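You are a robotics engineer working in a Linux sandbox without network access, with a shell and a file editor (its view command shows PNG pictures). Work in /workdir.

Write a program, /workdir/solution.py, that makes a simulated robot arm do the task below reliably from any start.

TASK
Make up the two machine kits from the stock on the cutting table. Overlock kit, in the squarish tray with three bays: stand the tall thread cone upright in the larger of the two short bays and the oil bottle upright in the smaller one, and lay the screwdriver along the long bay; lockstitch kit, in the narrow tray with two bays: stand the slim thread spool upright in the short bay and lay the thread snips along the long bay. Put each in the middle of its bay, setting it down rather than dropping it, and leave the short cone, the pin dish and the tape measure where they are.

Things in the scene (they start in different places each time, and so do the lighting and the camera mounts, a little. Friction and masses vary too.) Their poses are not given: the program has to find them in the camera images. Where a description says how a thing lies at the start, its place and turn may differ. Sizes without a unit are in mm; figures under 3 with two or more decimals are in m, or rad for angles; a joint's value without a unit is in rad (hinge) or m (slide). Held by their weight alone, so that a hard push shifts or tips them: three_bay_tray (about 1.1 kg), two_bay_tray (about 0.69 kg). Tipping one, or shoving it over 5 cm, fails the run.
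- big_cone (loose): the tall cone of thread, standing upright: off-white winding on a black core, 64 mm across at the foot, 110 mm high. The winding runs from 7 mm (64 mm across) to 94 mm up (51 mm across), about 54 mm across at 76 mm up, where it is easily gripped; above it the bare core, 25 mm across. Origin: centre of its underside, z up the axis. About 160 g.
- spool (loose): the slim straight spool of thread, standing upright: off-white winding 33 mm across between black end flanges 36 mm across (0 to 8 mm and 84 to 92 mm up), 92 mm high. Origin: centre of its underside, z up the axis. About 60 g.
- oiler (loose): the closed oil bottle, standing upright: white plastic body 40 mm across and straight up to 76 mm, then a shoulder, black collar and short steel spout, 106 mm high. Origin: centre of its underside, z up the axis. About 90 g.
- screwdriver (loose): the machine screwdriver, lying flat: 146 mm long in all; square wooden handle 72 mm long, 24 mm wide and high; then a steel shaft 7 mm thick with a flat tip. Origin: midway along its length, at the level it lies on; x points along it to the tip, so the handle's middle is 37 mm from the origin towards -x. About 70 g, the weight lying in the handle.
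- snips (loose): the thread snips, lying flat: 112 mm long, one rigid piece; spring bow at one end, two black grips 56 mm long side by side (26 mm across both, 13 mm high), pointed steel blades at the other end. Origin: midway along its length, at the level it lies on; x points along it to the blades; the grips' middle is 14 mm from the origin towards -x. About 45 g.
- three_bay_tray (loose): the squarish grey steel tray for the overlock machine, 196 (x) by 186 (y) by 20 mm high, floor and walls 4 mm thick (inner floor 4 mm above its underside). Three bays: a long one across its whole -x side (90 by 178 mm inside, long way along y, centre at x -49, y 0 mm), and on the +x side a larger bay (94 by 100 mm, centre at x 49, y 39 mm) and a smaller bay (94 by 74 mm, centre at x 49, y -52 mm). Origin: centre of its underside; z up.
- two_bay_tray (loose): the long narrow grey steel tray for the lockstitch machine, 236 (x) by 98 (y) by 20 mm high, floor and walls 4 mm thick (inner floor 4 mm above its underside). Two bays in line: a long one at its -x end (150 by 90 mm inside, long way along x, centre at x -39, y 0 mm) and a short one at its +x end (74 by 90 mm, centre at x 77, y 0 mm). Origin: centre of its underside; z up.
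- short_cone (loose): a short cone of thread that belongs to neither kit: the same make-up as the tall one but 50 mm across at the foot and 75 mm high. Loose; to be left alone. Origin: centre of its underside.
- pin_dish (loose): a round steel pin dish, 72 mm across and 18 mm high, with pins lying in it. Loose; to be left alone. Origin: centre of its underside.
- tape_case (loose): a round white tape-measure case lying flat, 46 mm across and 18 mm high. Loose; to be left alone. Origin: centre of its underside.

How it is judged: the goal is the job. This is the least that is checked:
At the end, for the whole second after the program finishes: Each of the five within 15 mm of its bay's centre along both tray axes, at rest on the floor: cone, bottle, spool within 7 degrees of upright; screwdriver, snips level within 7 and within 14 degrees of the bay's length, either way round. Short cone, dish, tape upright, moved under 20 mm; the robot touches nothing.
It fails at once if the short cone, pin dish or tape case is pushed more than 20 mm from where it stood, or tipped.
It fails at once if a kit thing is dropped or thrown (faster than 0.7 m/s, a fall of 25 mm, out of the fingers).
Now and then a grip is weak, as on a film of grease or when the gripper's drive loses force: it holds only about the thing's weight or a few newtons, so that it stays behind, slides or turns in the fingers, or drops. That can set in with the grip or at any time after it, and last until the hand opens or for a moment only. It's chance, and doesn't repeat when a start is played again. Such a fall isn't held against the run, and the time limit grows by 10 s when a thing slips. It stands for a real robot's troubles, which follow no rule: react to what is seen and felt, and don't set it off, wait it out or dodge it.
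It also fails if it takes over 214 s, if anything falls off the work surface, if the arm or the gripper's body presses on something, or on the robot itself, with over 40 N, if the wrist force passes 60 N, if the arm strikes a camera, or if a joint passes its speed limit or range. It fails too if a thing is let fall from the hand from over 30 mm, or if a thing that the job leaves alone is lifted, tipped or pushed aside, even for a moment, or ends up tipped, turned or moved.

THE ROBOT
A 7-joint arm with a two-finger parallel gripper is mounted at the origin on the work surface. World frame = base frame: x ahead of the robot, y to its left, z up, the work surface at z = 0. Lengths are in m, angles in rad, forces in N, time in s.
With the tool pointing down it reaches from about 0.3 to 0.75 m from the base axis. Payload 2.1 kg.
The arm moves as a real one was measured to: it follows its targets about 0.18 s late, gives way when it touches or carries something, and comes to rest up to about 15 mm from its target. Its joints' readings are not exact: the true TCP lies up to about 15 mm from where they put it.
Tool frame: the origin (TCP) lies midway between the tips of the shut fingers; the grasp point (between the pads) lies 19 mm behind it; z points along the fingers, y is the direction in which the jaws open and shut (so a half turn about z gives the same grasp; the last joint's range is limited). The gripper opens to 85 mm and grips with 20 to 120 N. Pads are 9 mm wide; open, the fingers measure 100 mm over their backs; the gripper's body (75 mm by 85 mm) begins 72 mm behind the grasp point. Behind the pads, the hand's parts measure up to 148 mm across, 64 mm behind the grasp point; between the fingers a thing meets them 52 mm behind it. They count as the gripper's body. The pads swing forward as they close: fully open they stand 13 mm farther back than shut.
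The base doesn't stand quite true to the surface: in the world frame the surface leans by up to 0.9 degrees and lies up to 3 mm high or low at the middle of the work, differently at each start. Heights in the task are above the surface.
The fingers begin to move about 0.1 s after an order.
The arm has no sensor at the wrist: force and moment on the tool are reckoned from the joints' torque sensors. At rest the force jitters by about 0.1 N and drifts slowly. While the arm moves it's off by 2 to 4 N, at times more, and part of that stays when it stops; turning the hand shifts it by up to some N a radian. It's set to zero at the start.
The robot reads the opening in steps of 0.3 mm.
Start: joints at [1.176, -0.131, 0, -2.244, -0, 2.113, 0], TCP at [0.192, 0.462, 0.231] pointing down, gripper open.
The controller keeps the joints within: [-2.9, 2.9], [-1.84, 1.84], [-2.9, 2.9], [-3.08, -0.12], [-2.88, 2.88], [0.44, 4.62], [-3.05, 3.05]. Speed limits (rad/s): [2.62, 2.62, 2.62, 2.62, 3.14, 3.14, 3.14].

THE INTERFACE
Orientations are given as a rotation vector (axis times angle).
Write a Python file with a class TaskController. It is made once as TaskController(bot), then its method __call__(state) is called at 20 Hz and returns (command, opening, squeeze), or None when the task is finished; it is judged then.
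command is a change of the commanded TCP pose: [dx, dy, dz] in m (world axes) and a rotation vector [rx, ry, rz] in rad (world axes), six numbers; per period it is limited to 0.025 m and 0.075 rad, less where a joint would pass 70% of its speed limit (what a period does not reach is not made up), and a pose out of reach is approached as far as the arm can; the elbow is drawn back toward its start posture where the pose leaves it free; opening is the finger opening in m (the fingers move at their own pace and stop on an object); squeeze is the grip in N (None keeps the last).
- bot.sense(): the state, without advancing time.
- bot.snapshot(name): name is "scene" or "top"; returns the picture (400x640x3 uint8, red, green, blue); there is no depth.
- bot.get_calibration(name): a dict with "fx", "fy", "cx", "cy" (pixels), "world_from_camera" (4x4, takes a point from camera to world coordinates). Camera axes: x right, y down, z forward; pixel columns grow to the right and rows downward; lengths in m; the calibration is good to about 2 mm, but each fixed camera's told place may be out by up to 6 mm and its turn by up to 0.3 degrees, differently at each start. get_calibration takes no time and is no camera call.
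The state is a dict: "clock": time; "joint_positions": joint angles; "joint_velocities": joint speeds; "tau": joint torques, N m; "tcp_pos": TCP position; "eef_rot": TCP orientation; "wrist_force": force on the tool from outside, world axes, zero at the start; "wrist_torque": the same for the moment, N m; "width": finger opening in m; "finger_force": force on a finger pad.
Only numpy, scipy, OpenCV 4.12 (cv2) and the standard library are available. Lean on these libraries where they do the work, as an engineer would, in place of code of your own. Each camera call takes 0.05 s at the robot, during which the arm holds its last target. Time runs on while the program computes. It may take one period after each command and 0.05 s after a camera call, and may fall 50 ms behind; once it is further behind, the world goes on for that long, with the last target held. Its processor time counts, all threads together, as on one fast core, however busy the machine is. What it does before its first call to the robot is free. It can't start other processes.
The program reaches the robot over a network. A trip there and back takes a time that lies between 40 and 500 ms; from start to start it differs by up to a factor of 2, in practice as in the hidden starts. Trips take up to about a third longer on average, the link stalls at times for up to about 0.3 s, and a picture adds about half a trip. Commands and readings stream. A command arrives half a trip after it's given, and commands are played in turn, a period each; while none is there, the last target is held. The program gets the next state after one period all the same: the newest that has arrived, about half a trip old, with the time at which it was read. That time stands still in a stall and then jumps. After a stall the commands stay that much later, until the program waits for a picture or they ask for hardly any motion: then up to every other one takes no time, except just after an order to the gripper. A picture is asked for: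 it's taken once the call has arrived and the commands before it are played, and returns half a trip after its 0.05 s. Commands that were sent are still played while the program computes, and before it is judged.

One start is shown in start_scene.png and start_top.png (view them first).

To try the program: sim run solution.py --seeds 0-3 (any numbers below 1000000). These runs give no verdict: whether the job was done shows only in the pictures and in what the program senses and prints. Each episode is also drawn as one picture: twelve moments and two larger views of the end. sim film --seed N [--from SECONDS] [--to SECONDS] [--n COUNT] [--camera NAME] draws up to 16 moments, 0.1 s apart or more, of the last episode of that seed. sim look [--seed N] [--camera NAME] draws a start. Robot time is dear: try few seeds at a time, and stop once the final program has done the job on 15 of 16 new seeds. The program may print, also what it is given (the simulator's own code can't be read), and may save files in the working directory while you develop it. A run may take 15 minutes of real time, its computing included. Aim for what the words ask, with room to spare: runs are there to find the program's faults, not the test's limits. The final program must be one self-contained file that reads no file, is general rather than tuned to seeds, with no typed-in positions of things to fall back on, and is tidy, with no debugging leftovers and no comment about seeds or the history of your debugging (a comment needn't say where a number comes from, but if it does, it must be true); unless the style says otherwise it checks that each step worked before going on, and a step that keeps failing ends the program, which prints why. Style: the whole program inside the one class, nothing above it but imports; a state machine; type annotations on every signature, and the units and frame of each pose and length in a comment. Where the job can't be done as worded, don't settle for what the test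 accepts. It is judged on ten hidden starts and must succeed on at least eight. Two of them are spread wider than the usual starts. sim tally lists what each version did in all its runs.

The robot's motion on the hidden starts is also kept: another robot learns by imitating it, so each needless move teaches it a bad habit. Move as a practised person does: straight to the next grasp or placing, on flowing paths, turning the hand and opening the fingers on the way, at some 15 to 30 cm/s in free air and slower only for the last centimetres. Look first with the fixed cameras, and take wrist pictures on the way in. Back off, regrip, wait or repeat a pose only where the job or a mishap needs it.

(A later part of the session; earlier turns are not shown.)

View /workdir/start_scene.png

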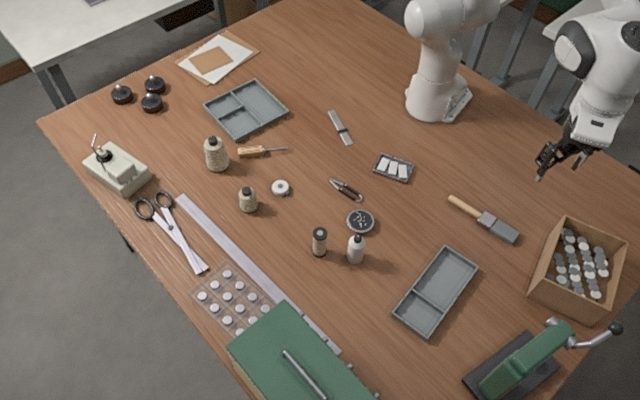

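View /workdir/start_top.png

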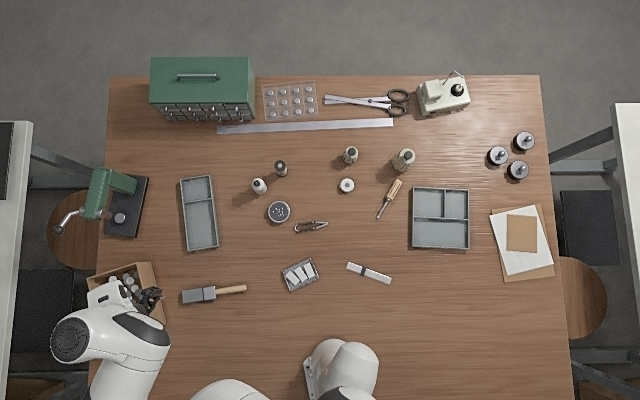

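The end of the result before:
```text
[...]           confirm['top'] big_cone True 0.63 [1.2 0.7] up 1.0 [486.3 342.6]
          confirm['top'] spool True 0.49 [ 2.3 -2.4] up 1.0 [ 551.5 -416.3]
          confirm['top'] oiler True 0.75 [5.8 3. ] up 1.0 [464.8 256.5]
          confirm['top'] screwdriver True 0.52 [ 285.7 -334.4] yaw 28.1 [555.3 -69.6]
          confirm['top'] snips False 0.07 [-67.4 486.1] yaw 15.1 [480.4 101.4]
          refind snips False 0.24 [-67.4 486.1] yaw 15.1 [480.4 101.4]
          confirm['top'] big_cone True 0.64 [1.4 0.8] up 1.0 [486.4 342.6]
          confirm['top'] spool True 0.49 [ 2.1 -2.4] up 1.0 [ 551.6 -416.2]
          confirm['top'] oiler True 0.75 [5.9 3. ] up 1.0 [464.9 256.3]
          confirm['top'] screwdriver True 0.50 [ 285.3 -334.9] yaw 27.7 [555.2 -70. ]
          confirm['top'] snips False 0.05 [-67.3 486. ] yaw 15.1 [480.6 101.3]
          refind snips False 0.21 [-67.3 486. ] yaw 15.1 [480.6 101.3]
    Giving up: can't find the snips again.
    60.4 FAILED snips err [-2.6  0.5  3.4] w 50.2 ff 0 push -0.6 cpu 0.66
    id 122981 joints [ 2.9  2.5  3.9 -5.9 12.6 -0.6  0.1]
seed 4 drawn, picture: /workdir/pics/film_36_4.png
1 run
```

```bash
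cd /workdir && wc -l solution.py && sed -n 1,520p solution.py
```

```bash
cd /workdir && sed -n 521,1100p solution.py
```

View /workdir/pics/film_36_4.png

```text
1245 solution.py
from collections import deque
from dataclasses import dataclass, field
from enum import Enum, auto
from itertools import permutations, product
from typing import Any, Callable, Generator, Optional

import cv2
import numpy as np
from numpy import ndarray as Array
from scipy.cluster.hierarchy import fclusterdata
from scipy.optimize import linear_sum_assignment
from scipy.spatial.transform import Rotation, Slerp


class TaskController:
    """Makes up the overlock and lockstitch kits.

    Solid models of the things and of the hand are matched to the two fixed cameras' pictures. One
    Kalman filter turns the matches into the things' places and into corrections of the cameras,
    the table's plane and the joint readings. A state machine (at the end) then picks and places.

    Lengths are in m, angles in rad and forces in N unless a comment says mm or px. A pose is a
    4x4 matrix that takes points from its own frame to the world frame. Tool poses are true ones,
    corrected for the errors of the joint readings; only `sent` is in the robot's own terms.
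    """

    Part = tuple[Array, tuple]  # convex solid: corners (m, own frame), colour
    Command = tuple[Array, float, float]
    Steps = Generator[Command, None, Any]

    class Phase(Enum):
        SURVEY = auto()  # find everything
        CHOOSE = auto()  # pick the next thing and how to hold it
        REACH = auto()  # bring the open fingers around it
        GRIP = auto()
        CARRY = auto()  # lift it, take it to its bay and set it down
        RELEASE = auto()
        INSPECT = auto()  # see whether the things in doubt are where they should be
        SEARCH = auto()  # withdraw and find everything again
        DONE = auto()
        FAILED = auto()

    @dataclass(eq=False)
    class Thing:
        """A loose thing and what is known of it."""
        name: str
        parts: list  # its look, in order of rising z
        bulk: list  # what to keep clear of, mm, own frame: (x0, y0, x1, y1, radius, top) columns
        slot: int  # index of its x and y (m, world) in the filter's state
        turns: bool  # whether its turn about its own z shows
        cue: str  # which features it is matched by
        rest: Array = field(default_factory=lambda: np.eye(3))  # orientation on the table
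        lift: float = 0.0  # m, height of its origin above the table
        found: bool = False
        placed: bool = False
        tries: int = 0

    @dataclass
    class Job:
        """One thing's move."""
        thing: Any
        grip: Array  # the tool's pose in the thing's frame
        seat: Array  # the thing's pose in its tray's frame
        opening: float  # m, of the fingers around it
        width: float  # m, of the fingers on it
        slipped: bool = False
        delivered: bool = False  # whether it has been brought to its bay

    # Each kit thing's tray, its bay's centre (m, tray frame) and the bay's direction in that frame.
    BAYS = {"big_cone": ("three_bay_tray", (0.049, 0.039), 0.0),
            "oiler": ("three_bay_tray", (0.049, -0.052), 0.0),
            "screwdriver": ("three_bay_tray", (-0.049, 0.0), np.pi / 2),
            "spool": ("two_bay_tray", (0.077, 0.0), 0.0),
            "snips": ("two_bay_tray", (-0.039, 0.0), 0.0)}
    FLOOR = 0.004  # m, a tray's floor above the table
    # Where the TCP goes to grip each (m, own frame) and the thing's width there (m).
    GRIPS = {"big_cone": ((0, 0, 0.057), 0.056), "oiler": ((0, 0, 0.042), 0.040),
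             "spool": ((0, 0, 0.042), 0.033), "screwdriver": ((-0.034, 0, 0.005), 0.024),
             "snips": ((-0.014, 0, 0.002), 0.026)}
    SQUEEZE = 45.0
    MOST_TRIES = 4

    PERIOD = 0.05  # s
    SPEED, ACCELERATION, TURN_RATE = 0.27, 0.65, 1.1  # m/s, m/s^2, rad/s
    # The arm's joint friction (N m), and its stiffness (N m/rad, N/m) and damping (N m s/rad,
    # N s/m) at the joints and at the flange, fitted to its recorded motion.
    FRICTION = (0.69, 1.34, 0.66, 1.15, 0.83, 0.43, 0.49)
    JOINT_STIFFNESS = (32.8, 32.3, 40.6, 22.1, 27.9, 25.7, 10.9)
    FLANGE_STIFFNESS = (415.0,) * 3 + (12.2,) * 3
    JOINT_DAMPING = (4.4, 5.9, 4.0, 5.7, 2.4, 2.4, 1.6)
    FLANGE_DAMPING = (34.5,) * 3 + (1.4,) * 3
    LAG = 0.135  # s, by which all joints are made to follow alike
    MOST_TRIM = np.array([0.012] * 3 + [0.04] * 3)  # m and rad
    JOINT_RANGE = ((-2.9, 2.9), (-1.84, 1.84), (-2.9, 2.9), (-3.08, -0.12), (-2.88, 2.88),
                   (0.44, 4.62), (-3.05, 3.05))

    # Nominal colours (red, green, blue).
    WOOD, HANDLE, HANDLE_SIDE = (165, 122, 95), (196, 153, 116), (140, 102, 72)
    THREAD, THREAD_SIDE = (200, 192, 172), (158, 142, 116)
    WHITE, WHITE_SIDE = (218, 215, 207), (178, 168, 154)
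    STEEL, SHAFT, GREY = (190, 188, 185), (172, 155, 143), (140, 143, 142)
    TRAY, RIM = (120, 122, 122), (170, 170, 170)
    BLACK, GLOSS, SHADE, FINGER = (70, 66, 62), (62, 50, 42), (105, 76, 58), (96, 84, 75)
    CAP = (100, 100, 100)
    CASING = (140, 140, 140, 0)  # hides what is behind it, but is not itself matched

    CAMERAS = ("top", "scene")
    LEAST_LIKENESS, SURE_LIKENESS = 0.35, 0.43
    SEARCH_AREA = ((0.30, 0.82), (-0.58, 0.58))  # m, world x and y: what the arm can reach

    # Where the filter's state keeps its corrections: each camera's turn (rad) and shift (m) in
    # world axes; the table's height (m) at TABLE_MIDDLE and its two slopes; the joints' offsets.
    CAMERA_SLOT = {"top": 0, "scene": 6}
    TABLE_SLOT, JOINT_SLOT, THING_SLOT = slice(12, 15), slice(15, 22), 22
    TABLE_MIDDLE = (0.55, 0.0)  # m, world
    PRIOR = 2 * ([0.002] * 3 + [0.003] * 3) + [0.002, 0.008, 0.008] + [0.007] * 7

    # The arm's links: modified Denavit-Hartenberg a (m), d (m) and alpha (quarter turns).
    LINKS = ((0, 0.333, 0), (0, 0, -1), (0, 0.316, 1), (0.0825, 0, 1), (-0.0825, 0.384, -1),
             (0, 0, 1), (0.088, 0, 1))
    TOOL_LENGTH = 0.2984  # m, from the last joint's frame to the TCP
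    HAND_MARK = (0.0, 0.0, -0.11)  # m, tool frame: the point that a match of the hand stands for
    CAP_CENTRE = (0.0, 0.0025, -0.071)  # m, last joint's frame at zero angle: the wrist's dark cap

    # ------------------------------------------------------------------ geometry

    @staticmethod
    def _pose(rotation: Array, position: Any) -> Array:
        pose = np.eye(4)
        pose[:3, :3], pose[:3, 3] = rotation, position
        return pose

    @staticmethod
    def _turn(x: float = 0.0, y: float = 0.0, z: float = 0.0) -> Array:
        """Rotation matrix of a rotation vector."""
        return cv2.Rodrigues(np.array([x, y, z], float))[0]

    @staticmethod
    def _apply(pose: Array, points: Any) -> Array:
        return np.asarray(points) @ pose[:3, :3].T + pose[:3, 3]

    def _frames(self, joints: Array) -> list[Array]:
        """Poses of the seven joints' frames and, last, of the tool."""
        pose, frames = np.eye(4), []
        for (a, d, k), c, s in zip(self.LINKS, np.cos(joints), np.sin(joints)):
            m = 1 - abs(k)
            pose = pose @ [[c, -s, 0, a], [s * m, c * m, -k, -d * k], [s * k, c * k, m, d * m],
                           [0, 0, 0, 1]]
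            frames.append(pose)
        return frames + [pose @ self._pose(np.eye(3), (0, 0, self.TOOL_LENGTH))]

    @staticmethod
    def _jacobian(frames: list[Array], point: Array) -> Array:
        """6x7 Jacobian (world axes) of a point (m, world) that moves with the tool."""
        joints = np.array(frames[:7])
        axes = joints[:, :3, 2]
        return np.hstack([np.cross(axes, point - joints[:, :3, 3]), axes]).T

    # ------------------------------------------------------------------ solid models (given in mm)

    @staticmethod
    def _box(x0: float, x1: float, y0: float, y1: float, z0: float, z1: float) -> Array:
        return np.array(list(product((x0, x1), (y0, y1), (z0, z1)))) / 1000

    @staticmethod
    def _round(*rings: tuple[float, float]) -> Array:
        """Solid about the z axis through rings of (diameter, z)."""
        a = np.linspace(0, 2 * np.pi, 24, endpoint=False)
        return np.vstack([np.c_[d / 2 * np.cos(a), d / 2 * np.sin(a), np.full(24, z)]
                          for d, z in rings]) / 1000

    @staticmethod
    def _bar(ends: Any, width: float, z0: float, z1: float) -> Array:
        """Bar with rounded ends around two (x, y) points."""
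        a = np.linspace(0, 2 * np.pi, 8, endpoint=False)
        ring = width / 2 * np.c_[np.cos(a), np.sin(a)]
        return np.array([(*(end + r), z) for end in ends for r in ring for z in (z0, z1)]) / 1000

    def _make_things(self) -> dict[str, Thing]:
        """All the loose things, in their own frames."""
        box, rnd, bar = self._box, self._round, self._bar

        def tray(x: float, y: float, dividers: list) -> tuple[list, list, bool]:
            walls = [(-x, x, -y, 4 - y), (-x, x, y - 4, y), (-x, 4 - x, -y, y), (x - 4, x, -y, y)]
            walls += dividers
            return ([(box(-x, x, -y, y, 20, 20), self.TRAY)]
                    + [(box(*w, 20, 20), self.RIM) for w in walls],
                    [(w[0] + 2, w[2] + 2, w[1] - 2, w[3] - 2, 2, 20) for w in walls], True)

        def upright(parts: list, *steps: tuple[float, float]) -> tuple[list, list, bool]:
            return parts, [(0, 0, 0, 0, radius, top) for radius, top in steps], False

        def cone(foot: float, neck: float, wound: float, core: float, top: float) -> tuple:
            return upright([(rnd((foot, 0), (foot, 6)), self.GLOSS),
                            (rnd((foot, 6), (neck, wound)), self.THREAD_SIDE),
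                            (rnd((neck, wound)), self.THREAD),
                            (rnd((core, wound), (core - 2, top)), self.BLACK)],
                           *[((foot + (neck - foot) * i / 4) / 2, wound * (i + 1) / 4)
                             for i in range(4)], (core / 2, top))

        models = {
            "three_bay_tray": tray(98, 93, [(-4, 0, -91, 91), (-2, 96, -15, -11)]),
            "two_bay_tray": tray(118, 49, [(36, 40, -47, 47)]),
            "big_cone": cone(64, 51, 94, 25, 110),
            "short_cone": cone(50, 40, 62, 23, 75),
            "spool": upright([(rnd((36, 0), (36, 8)), self.GLOSS),
                              (rnd((33, 8), (33, 84)), self.THREAD_SIDE),
                              (rnd((36, 84), (36, 92)), self.BLACK), (rnd((14, 92)), self.STEEL)],
                             (18, 92)),
            "oiler": upright([(rnd((40, 0), (40, 76)), self.WHITE_SIDE),
                              (rnd((40, 76), (20, 88)), self.WHITE),
                              (rnd((18, 88), (18, 98)), self.BLACK),
                              (rnd((4, 98), (4, 106)), self.GREY)], (20, 82), (9, 106)),
            "pin_dish": upright([(rnd((68, 0), (72, 18)), self.SHADE), (rnd((72, 18)), self.STEEL),
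                                 (rnd((63, 18)), (90, 90, 90))], (36, 18)),
            "tape_case": upright([(rnd((46, 0), (46, 18)), self.THREAD_SIDE),
                                  (rnd((46, 18)), self.WHITE), (rnd((15, 18)), self.GREY)],
                                 (25, 18)),
            "screwdriver": ([(box(-1, 73, -3.5, 3.5, 9, 15), self.SHAFT),
                             (box(-1, 5, -6, 6, 7, 17), self.SHAFT),
                             (box(-73, -1, -12, 12, 0, 24), self.HANDLE_SIDE),
                             (box(-73, -1, -12, 12, 24, 24), self.HANDLE)]
                            + [(box(-63, -13, 4.5 * s, 6 * s, 24, 24), self.HANDLE_SIDE)
                               for s in (-1, 1)],
                            [(-66, 0, -8, 0, 12, 24), (0, 0, 70, 0, 4, 16)], True),
            "snips": ([(box(-50, 30, -7, 7, 0, 0), self.SHADE)]
                      + [(bar(ends * (1, s), width, 5, 9), self.STEEL) for s in (-1, 1)
                         for ends, width in ((np.array([(14, 9), (52, 1)]), 6),
                                             (np.array([(-42, 10), (-51, 8)]), 3),
                                             (np.array([(-51, 8), (-55, 0)]), 3))]
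                      + [(box(-42, 14, 6 * s, 13 * s, 0, 13), self.GLOSS) for s in (-1, 1)]
                      + [(rnd((5, 13)) + (0.007, 0.009 * s, 0), self.STEEL) for s in (-1, 1)],
                      [(-44, 0, 14, 0, 13, 13), (14, 0, 50, 0, 7, 10)], True),
        }
        return {name: self.Thing(name, parts, bulk, self.THING_SLOT + 2 * i, turns,
                                 "rims" if name.endswith("tray") else "all")
                for i, (name, (parts, bulk, turns)) in enumerate(models.items())}

    @staticmethod
    def _knuckle(opening: float) -> Array:
        """(y, z) in mm, tool frame, of the joint at which a finger rides on its 57.5 mm link."""
        y = opening * 500 + 7.6
        return np.array([y, np.sqrt(57.5 ** 2 - (y - 13.2) ** 2) - 118.7])

    def _pad_setback(self, opening: float) -> float:
        """How far (m) the fingertips stand behind the TCP at an opening (m)."""
        return (self._knuckle(0.0)[1] - self._knuckle(opening)[1]) / 1000

    def _linkage(self, opening: float) -> tuple[Array, ...]:
        """(y, z) in mm, tool frame, of a finger's pivot, knuckle, heel, elbow and drive shaft."""
        pivot, drive = np.array([13.2, -118.7]), np.array([30.6, -124.7])
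        knuckle = self._knuckle(opening)
        swing = np.arctan2(*(self._knuckle(0.085) - pivot)) - np.arctan2(*(knuckle - pivot))
        elbow = drive + self._turn(z=swing)[:2, :2] @ (31.5, -4.1)
        return pivot, knuckle, knuckle + (18, -6), elbow, drive

    def _hand_parts(self, opening: float) -> list[Part]:
        """The wrist and gripper as they show at an opening (m), tool frame, by rising z."""
        def link(start: Array, end: Array, width: float, half_depth: float) -> Array:
            return self._bar((start, end), width, -half_depth, half_depth)[:, [2, 0, 1]]

        pivot, knuckle, heel, elbow, drive = self._linkage(opening)
        y, z = knuckle
        finger = [link(drive, elbow, 7, 4), link(elbow, heel, 9, 12), link(knuckle, heel, 11, 7),
                  np.vstack([link(pivot, pivot, 8, 18), link(knuckle, knuckle, 8, 12)]),
                  self._box(-7, 7, y, y + 5, z, z + 37)]
        pad = self._box(-4.5, 4.5, y - 7, y, z + 7, z + 61.5)
        palm = np.array([(x, s * w, h) for x in (-9, 9) for s in (-1, 1)
                         for w, h in ((35, -146), (39, -123), (17, -91))]) / 1000
        lug = self._box(0, 84, -35, 35, -240, -205) @ self._turn(z=np.pi / 4).T
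        return ([(self._round((86, -290), (86, -200)), self.CASING), (lug, self.CASING),
                 (self._round((71, -192), (71, -145)), self.GLOSS), (palm, self.GLOSS)]
                + [(corners * (1, s, 1), self.GLOSS) for corners in finger for s in (-1, 1)]
                + [(pad * (1, s, 1), self.FINGER) for s in (-1, 1)])

    def _hand_balls(self, opening: float) -> Array:
        """Balls (x, y, z, radius in m, tool frame) that cover the hand at an opening (m)."""
        pivot, knuckle, heel, elbow, _ = self._linkage(opening)
        y, z = knuckle
        finger = [(0, y - 3.7, z + 57, 5), (0, y - 3.7, z + 47, 5)]
        finger += [(x, y - 0.5, z + h, 7) for x in (-4, 4) for h in (35, 18)]
        finger += [(x, *joint, 8) for x in (-7, 7) for joint in (knuckle, heel, elbow)]
        finger += [(0, *(heel + elbow) / 2, 12), (0, *(pivot + knuckle) / 2, 14), (0, 18, -110, 20)]
        return np.vstack([finger, np.multiply(finger, (1, -1, 1, 1)),
                          (0, 0, -180, 42), (0, 0, -245, 55)]) / 1000

    def _cap_parts(self) -> list[Part]:
        """The wrist's dark cap about its centre: a tilted disc whose edge dips at the front."""
        a = np.linspace(-np.pi, np.pi, 24, endpoint=False)
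        lip = np.exp(-(a / 0.45) ** 2)
        x = 34 * np.cos(a) + lip
        return [(np.c_[x, 33 * np.sin(a), 0.15 * x + 4 * lip] / 1000, self.CAP)]

    # ------------------------------------------------------------------ the filter

    def _project(self, camera: str, points: Array, belief: Array) -> Array:
        """Pixels at which a camera sees points (m, world)."""
        lens, slot = self.lenses[camera], self.CAMERA_SLOT[camera]
        told = lens["world_from_camera"]
        seen = ((points - told[:3, 3] - belief[slot + 3:slot + 6])
                @ (self._turn(*belief[slot:slot + 3]) @ told[:3, :3]))
        return seen[..., :2] / seen[..., 2:] * (lens["fx"], lens["fy"]) + (lens["cx"], lens["cy"])

    def _on_table(self, xy: Any, lift: float, rest: Array, belief: Array) -> Array:
        """Pose of a frame `lift` m above the table at xy (m, world), turned by `rest` on it."""
        height, slope_x, slope_y = belief[self.TABLE_SLOT]
        z = height + (np.asarray(xy) - self.TABLE_MIDDLE) @ (slope_x, slope_y) + lift
        return self._pose(self._turn(slope_y, -slope_x) @ rest, (*xy, z))

    def _thing_pose(self, thing: Thing, belief: Optional[Array] = None) -> Array:
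        belief = self.belief if belief is None else belief
        return self._on_table(belief[thing.slot:thing.slot + 2], thing.lift, thing.rest, belief)

    def _slopes(self, measure: Callable[[Array], Array]) -> Array:
        """Derivative of a function of the filter's state."""
        now = measure(self.belief)
        return np.array([measure(self.belief + step) - now
                         for step in 1e-5 * np.eye(len(self.belief))]).T / 1e-5

    def _fuse(self, measure: Callable[[Array], Array], seen: Array, noise: float) -> bool:
        """Kalman update with one measurement; refuses one that is far from what was expected."""
        slopes, surprise = self._slopes(measure), seen - measure(self.belief)
        spread = slopes @ self.doubt @ slopes.T + noise ** 2 * np.eye(len(seen))
        if surprise @ np.linalg.solve(spread, surprise) > 20:
            return False
        gain = np.linalg.solve(spread, slopes @ self.doubt).T
        self.belief = self.belief + gain @ surprise
        self.doubt = self.doubt - gain @ spread @ gain.T
        return True

    def _put(self, thing: Thing, xy: Array, lift: float, rest: Array, doubt: float) -> None:
        """Starts a thing afresh at xy (m, world), known to within `doubt` m."""
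        own = slice(thing.slot, thing.slot + 2)
        self.belief[own] = xy
        self.doubt[own, :] = self.doubt[:, own] = 0
        self.doubt[own, own] = doubt ** 2 * np.eye(2)
        thing.lift, thing.rest, thing.found = lift, rest, True

    # ------------------------------------------------------------------ matching models to pictures

    @staticmethod
    def _tones(picture: Array, wood: Any) -> Array:
        """Per pixel, against the wood: brightness (-1 to 1), lack of red and yellowness (0 to 1)."""
        own, ref = (np.log(np.asarray(x, np.float32) + 8) for x in (picture, wood))
        red, yellow = ((own[..., i] - own[..., i + 1])
                       / np.maximum(ref[..., i] - ref[..., i + 1], 0.1) for i in (0, 1))
        return np.dstack([np.tanh(2 * (own[..., 1] - ref[..., 1])), np.clip(1 - red, 0, 1),
                          np.clip(2 * (np.minimum(yellow, 1.3) - red) - 0.2, 0, 1)])

    @staticmethod
    def _features(tones: Array, cue: str) -> Array:
        """What is compared per pixel: thin bright "rims", brightness "edges", or "all" there is."""
        smooth = cv2.GaussianBlur(tones, (0, 0), 0.7)
        if cue == "rims":
            ridge = np.maximum(-cv2.Laplacian(np.arctanh(0.9 * smooth[..., 0]), -1), 0)
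            return np.dstack([cv2.GaussianBlur(np.tanh(5 * ridge), (0, 0), 0.6),
                              0.4 * smooth[..., 1]])
        sharp = smooth[..., :1 if cue == "edges" else 2]
        gx, gy = (np.atleast_3d(cv2.Sobel(sharp, -1, i, 1 - i, scale=0.125)) for i in (1, 0))
        size = np.sqrt(gx * gx + gy * gy + 0.12 ** 2)
        xx, yy, xy = (np.einsum("ijk,ijk->ij", a, b) for a, b in ((gx, gx), (gy, gy), (gx, gy)))
        scale = 0.7 / (xx + yy + 0.08 ** 2)
        edges = [gx / size, gy / size, (xx - yy) * scale, 2 * xy * scale]
        return np.dstack(edges if cue == "edges" else edges + [smooth * np.float32([0.5, 0.6, 0.8])])

    def _digest(self, picture: Array) -> Array:
        """A picture's tones, against the local colour of the wood."""
        small = cv2.resize(picture, None, fx=0.125, fy=0.125, interpolation=cv2.INTER_AREA)
        small = small.astype(np.float32)
        weight = (small[..., :1] > 1.15 * small[..., 1:2]) + np.full_like(small, 1e-3)
        wood = cv2.GaussianBlur(small * weight, (0, 0), 2) / cv2.GaussianBlur(weight, (0, 0), 2)
        return self._tones(picture, cv2.resize(wood, picture.shape[1::-1]))

    @staticmethod
    def _crop(image: Array, corner: Array, size: Any) -> Array:
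        """Window of (width, height) px from a corner (px); the image's border is continued."""
        shift = np.array([[1.0, 0, -corner[0]], [0, 1.0, -corner[1]]])
        return cv2.warpAffine(image, shift, (int(size[0]), int(size[1])), flags=cv2.INTER_NEAREST,
                              borderMode=cv2.BORDER_REPLICATE)

    def _render(self, camera: str, parts: list[Part], pose: Array, ground: tuple,
                shift: Any = 0.0) -> tuple[Array, Array, Array]:
        """A model's tones on a plain ground, the mask of it and its margin, and their corner (px)."""
        if (self.lenses[camera]["world_from_camera"][:3, 3] - pose[:3, 3]) @ pose[:3, 2] < 0:
            parts = parts[::-1]
        corners = self._apply(pose, np.vstack([part[0] for part in parts]))
        pixels = self._project(camera, corners, self.belief) + shift
        corner = np.floor(pixels.min(0)).astype(int) - 4
        width, height = np.ceil(pixels.max(0)).astype(int) + 5 - corner
        fine = np.zeros((4 * height, 4 * width, 4), np.uint8)  # four samples a pixel each way
        cv2.rectangle(fine, (0, 0), (4 * width, 4 * height), (*ground, 0), -1)
        outlines = np.round(((pixels - corner) * 4 + 1.5) * 16).astype(np.int32)
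        for outline, (_, colour) in zip(
                np.split(outlines, np.cumsum([len(part[0]) for part in parts])), parts):
            cv2.fillConvexPoly(fine, cv2.convexHull(outline), (*colour, 255)[:4], cv2.LINE_8, 4)
        image = cv2.resize(fine, (width, height), interpolation=cv2.INTER_AREA)
        mask = cv2.dilate((image[..., 3] > 0).astype(np.float32), np.ones((5, 5)))
        return self._tones(image[..., :3], self.WOOD), mask, corner

    @staticmethod
    def _likeness(image: Array, model: Array, mask: Array) -> Array:
        """For each shift of a masked model over an image: 1 if they are equal, 0 if unrelated."""
        model = model * mask[..., None]
        shared = sum(cv2.matchTemplate(image[..., i], model[..., i], cv2.TM_CCORR)
                     for i in range(image.shape[2]))
        energy = cv2.matchTemplate(np.einsum("ijk,ijk->ij", image, image), mask, cv2.TM_CCORR)
        return 2 * shared / (energy + np.sum(model * model))

    @staticmethod
    def _vertex(three: Any) -> float:
        """Where a parabola through values at -1, 0 and 1 peaks."""
        a, b, c = three
        return float(np.clip(0.5 * (a - c) / min(a - 2 * b + c, -1e-6), -1.5, 1.5))

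    def _match(self, camera: str, parts: list[Part], pose: Array, cue: str, reach: int,
               ground: tuple = WOOD, shift: Any = 0.0) -> tuple[float, Array]:
        """Best likeness of a posed model within `reach` px, and the shift (px) that gives it."""
        tones, mask, corner = self._render(camera, parts, pose, ground, shift)
        window = self._crop(self.pictures[camera], corner - reach,
                            np.array(mask.shape[::-1]) + 2 * reach)
        plain = tones[0, 0]
        scores = self._likeness(self._features(window - plain, cue),
                                self._features(tones - plain, cue), mask)
        _, best, _, (i, j) = cv2.minMaxLoc(scores[1:-1, 1:-1])
        peak = np.array([i + self._vertex(scores[j + 1, i:i + 3]),
                         j + self._vertex(scores[j:j + 3, i + 1])])
        return best, shift + peak + 1 - reach

    def _sight(self, camera: str, parts: list[Part], pose_of: Callable[[Array], Array], mark: Any,
               cue: str, noise: float, ground: tuple = WOOD) -> bool:
        """Matches a model where the filter expects it and fuses the pixel of its point `mark`."""
        def pixel(belief: Array) -> Array:
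            return self._project(camera, self._apply(pose_of(belief), mark), belief)

        expected, pose = pixel(self.belief), pose_of(self.belief)
        if not (np.all(expected > 15) and np.all(expected < (625, 385))):
            return False
        _, shift = self._match(camera, parts, pose, cue, 12, ground)
        score, shift = self._match(camera, parts, pose, cue, 2, ground, shift)
        return score > self.LEAST_LIKENESS and self._fuse(pixel, expected + shift, noise)

    def _sight_arm(self, camera: str, state: dict) -> bool:
        """Refines the joints' offsets from the wrist's cap and, where it shows, the gripper."""
        def frames(belief: Array) -> list[Array]:
            return self._frames(state["joint_positions"] + belief[self.JOINT_SLOT])

        seat = self._pose(self._turn(z=-state["joint_positions"][6]), 0)
        seat[:3, 3] = seat[:3, :3] @ self.CAP_CENTRE
        seen = self._sight(camera, self._cap_parts(), lambda belief: frames(belief)[6] @ seat,
                           np.zeros(3), "edges", 0.4 if camera == "top" else 0.7, self.WHITE)
        if camera == "scene":
            seen = self._sight(camera, self._hand_parts(state["width"]),
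                               lambda belief: frames(belief)[7], self.HAND_MARK, "edges", 0.4)
        return seen

    def _sight_thing(self, camera: str, thing: Thing, ground: tuple = WOOD) -> bool:
        return self._sight(camera, thing.parts, lambda belief: self._thing_pose(thing, belief),
                           self._mark(thing), thing.cue, 0.3 if camera == "top" else 0.5, ground)

    @staticmethod
    def _mark(thing: Thing) -> Array:
        """The point (m, own frame) that a match of a thing stands for."""
        return np.array([0, 0, 0.0007 * max(capsule[5] for capsule in thing.bulk)])

    def _slide(self, camera: str, xy: Array, height: float, shift: Array) -> Array:
        """Where a point at xy and a height (m, world) goes if it shifts (px) in a picture."""
        points = np.array([(*xy, height)]) + [(0, 0, 0), (0.01, 0, 0), (0, 0.01, 0)]
        pixels = self._project(camera, points, self.belief)
        return xy + 0.01 * np.linalg.solve((pixels[1:] - pixels[0]).T, shift)

    def _candidates(self, thing: Thing, rests: list[Array], lift: float, count: int,
                    ground: tuple = WOOD, where: Optional[Array] = None) -> list[tuple[Array, Array]]:
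        """Rough places (m, world) and orientations at which the top picture resembles a thing.

        `where` is a mask of the pixels at which the thing's middle may lie.
        """
        def rough(tones: Array) -> Array:
            if len(rests) == 1:
                return self._features(tones, "all")
            half = cv2.pyrDown(tones)
            half[..., 0] -= cv2.GaussianBlur(half[..., 0], (0, 0), 2)
            return half

        corners = self._project("top", np.array([*product(*self.SEARCH_AREA, [lift])]), self.belief)
        start, middle = corners.min(0).astype(int), np.array(self.TABLE_MIDDLE)
        origin = self._project("top", np.append(middle, lift), self.belief).round()
        step = 1 if len(rests) == 1 else 2
        size, scores = (corners.max(0).astype(int) - start) // step, []
        for rest in rests:
            pose = self._pose(rest, (*middle, lift))
            tones, mask, corner = self._render("top", thing.parts, pose, ground)
            mask = cv2.dilate(mask, np.ones((2 * step - 1,) * 2))[::step, ::step]
            window = self._crop(self.pictures["top"], start + corner - origin,
                                step * (size + mask.shape[::-1] - 1))
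            score = self._likeness(rough(window - tones[0, 0]), rough(tones - tones[0, 0]), mask)
            if where is not None:
                mark = self._project("top", self._apply(pose, self._mark(thing)), self.belief)
                score *= self._crop(np.uint8(where), start + mark - origin, step * size)[::step, ::step]
            scores.append(score)
        best, found = np.max(scores, axis=0), []
        for _ in range(count):
            i, j = cv2.minMaxLoc(best)[3]
            xy = middle
            for _ in range(3):
                pixel = self._project("top", np.append(xy, lift), self.belief)
                xy = self._slide("top", xy, lift, start + (step * i, step * j) - pixel)
            found.append((xy, rests[int(np.argmax([score[j, i] for score in scores]))]))
            cv2.circle(best, (i, j), (24 if thing.cue == "rims" else 7), -1, -1)
        return found

    def _settle(self, thing: Thing, xy: Array, rest: Array, lift: float, steps: tuple,
                ground: tuple = WOOD, camera: str = "top") -> tuple[float, Array, Array]:
        """Fits a thing to a picture, turning it by finer steps: likeness, place, turn."""
        def match(turn: float) -> tuple[float, Array]:
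            pose = self._on_table(xy, lift, self._turn(z=turn) @ rest, self.belief)
            return self._match(camera, thing.parts, pose, thing.cue, 6, ground)

        for step in (*steps, 0.0):
            score, shift = match(0.0)
            if step:
```

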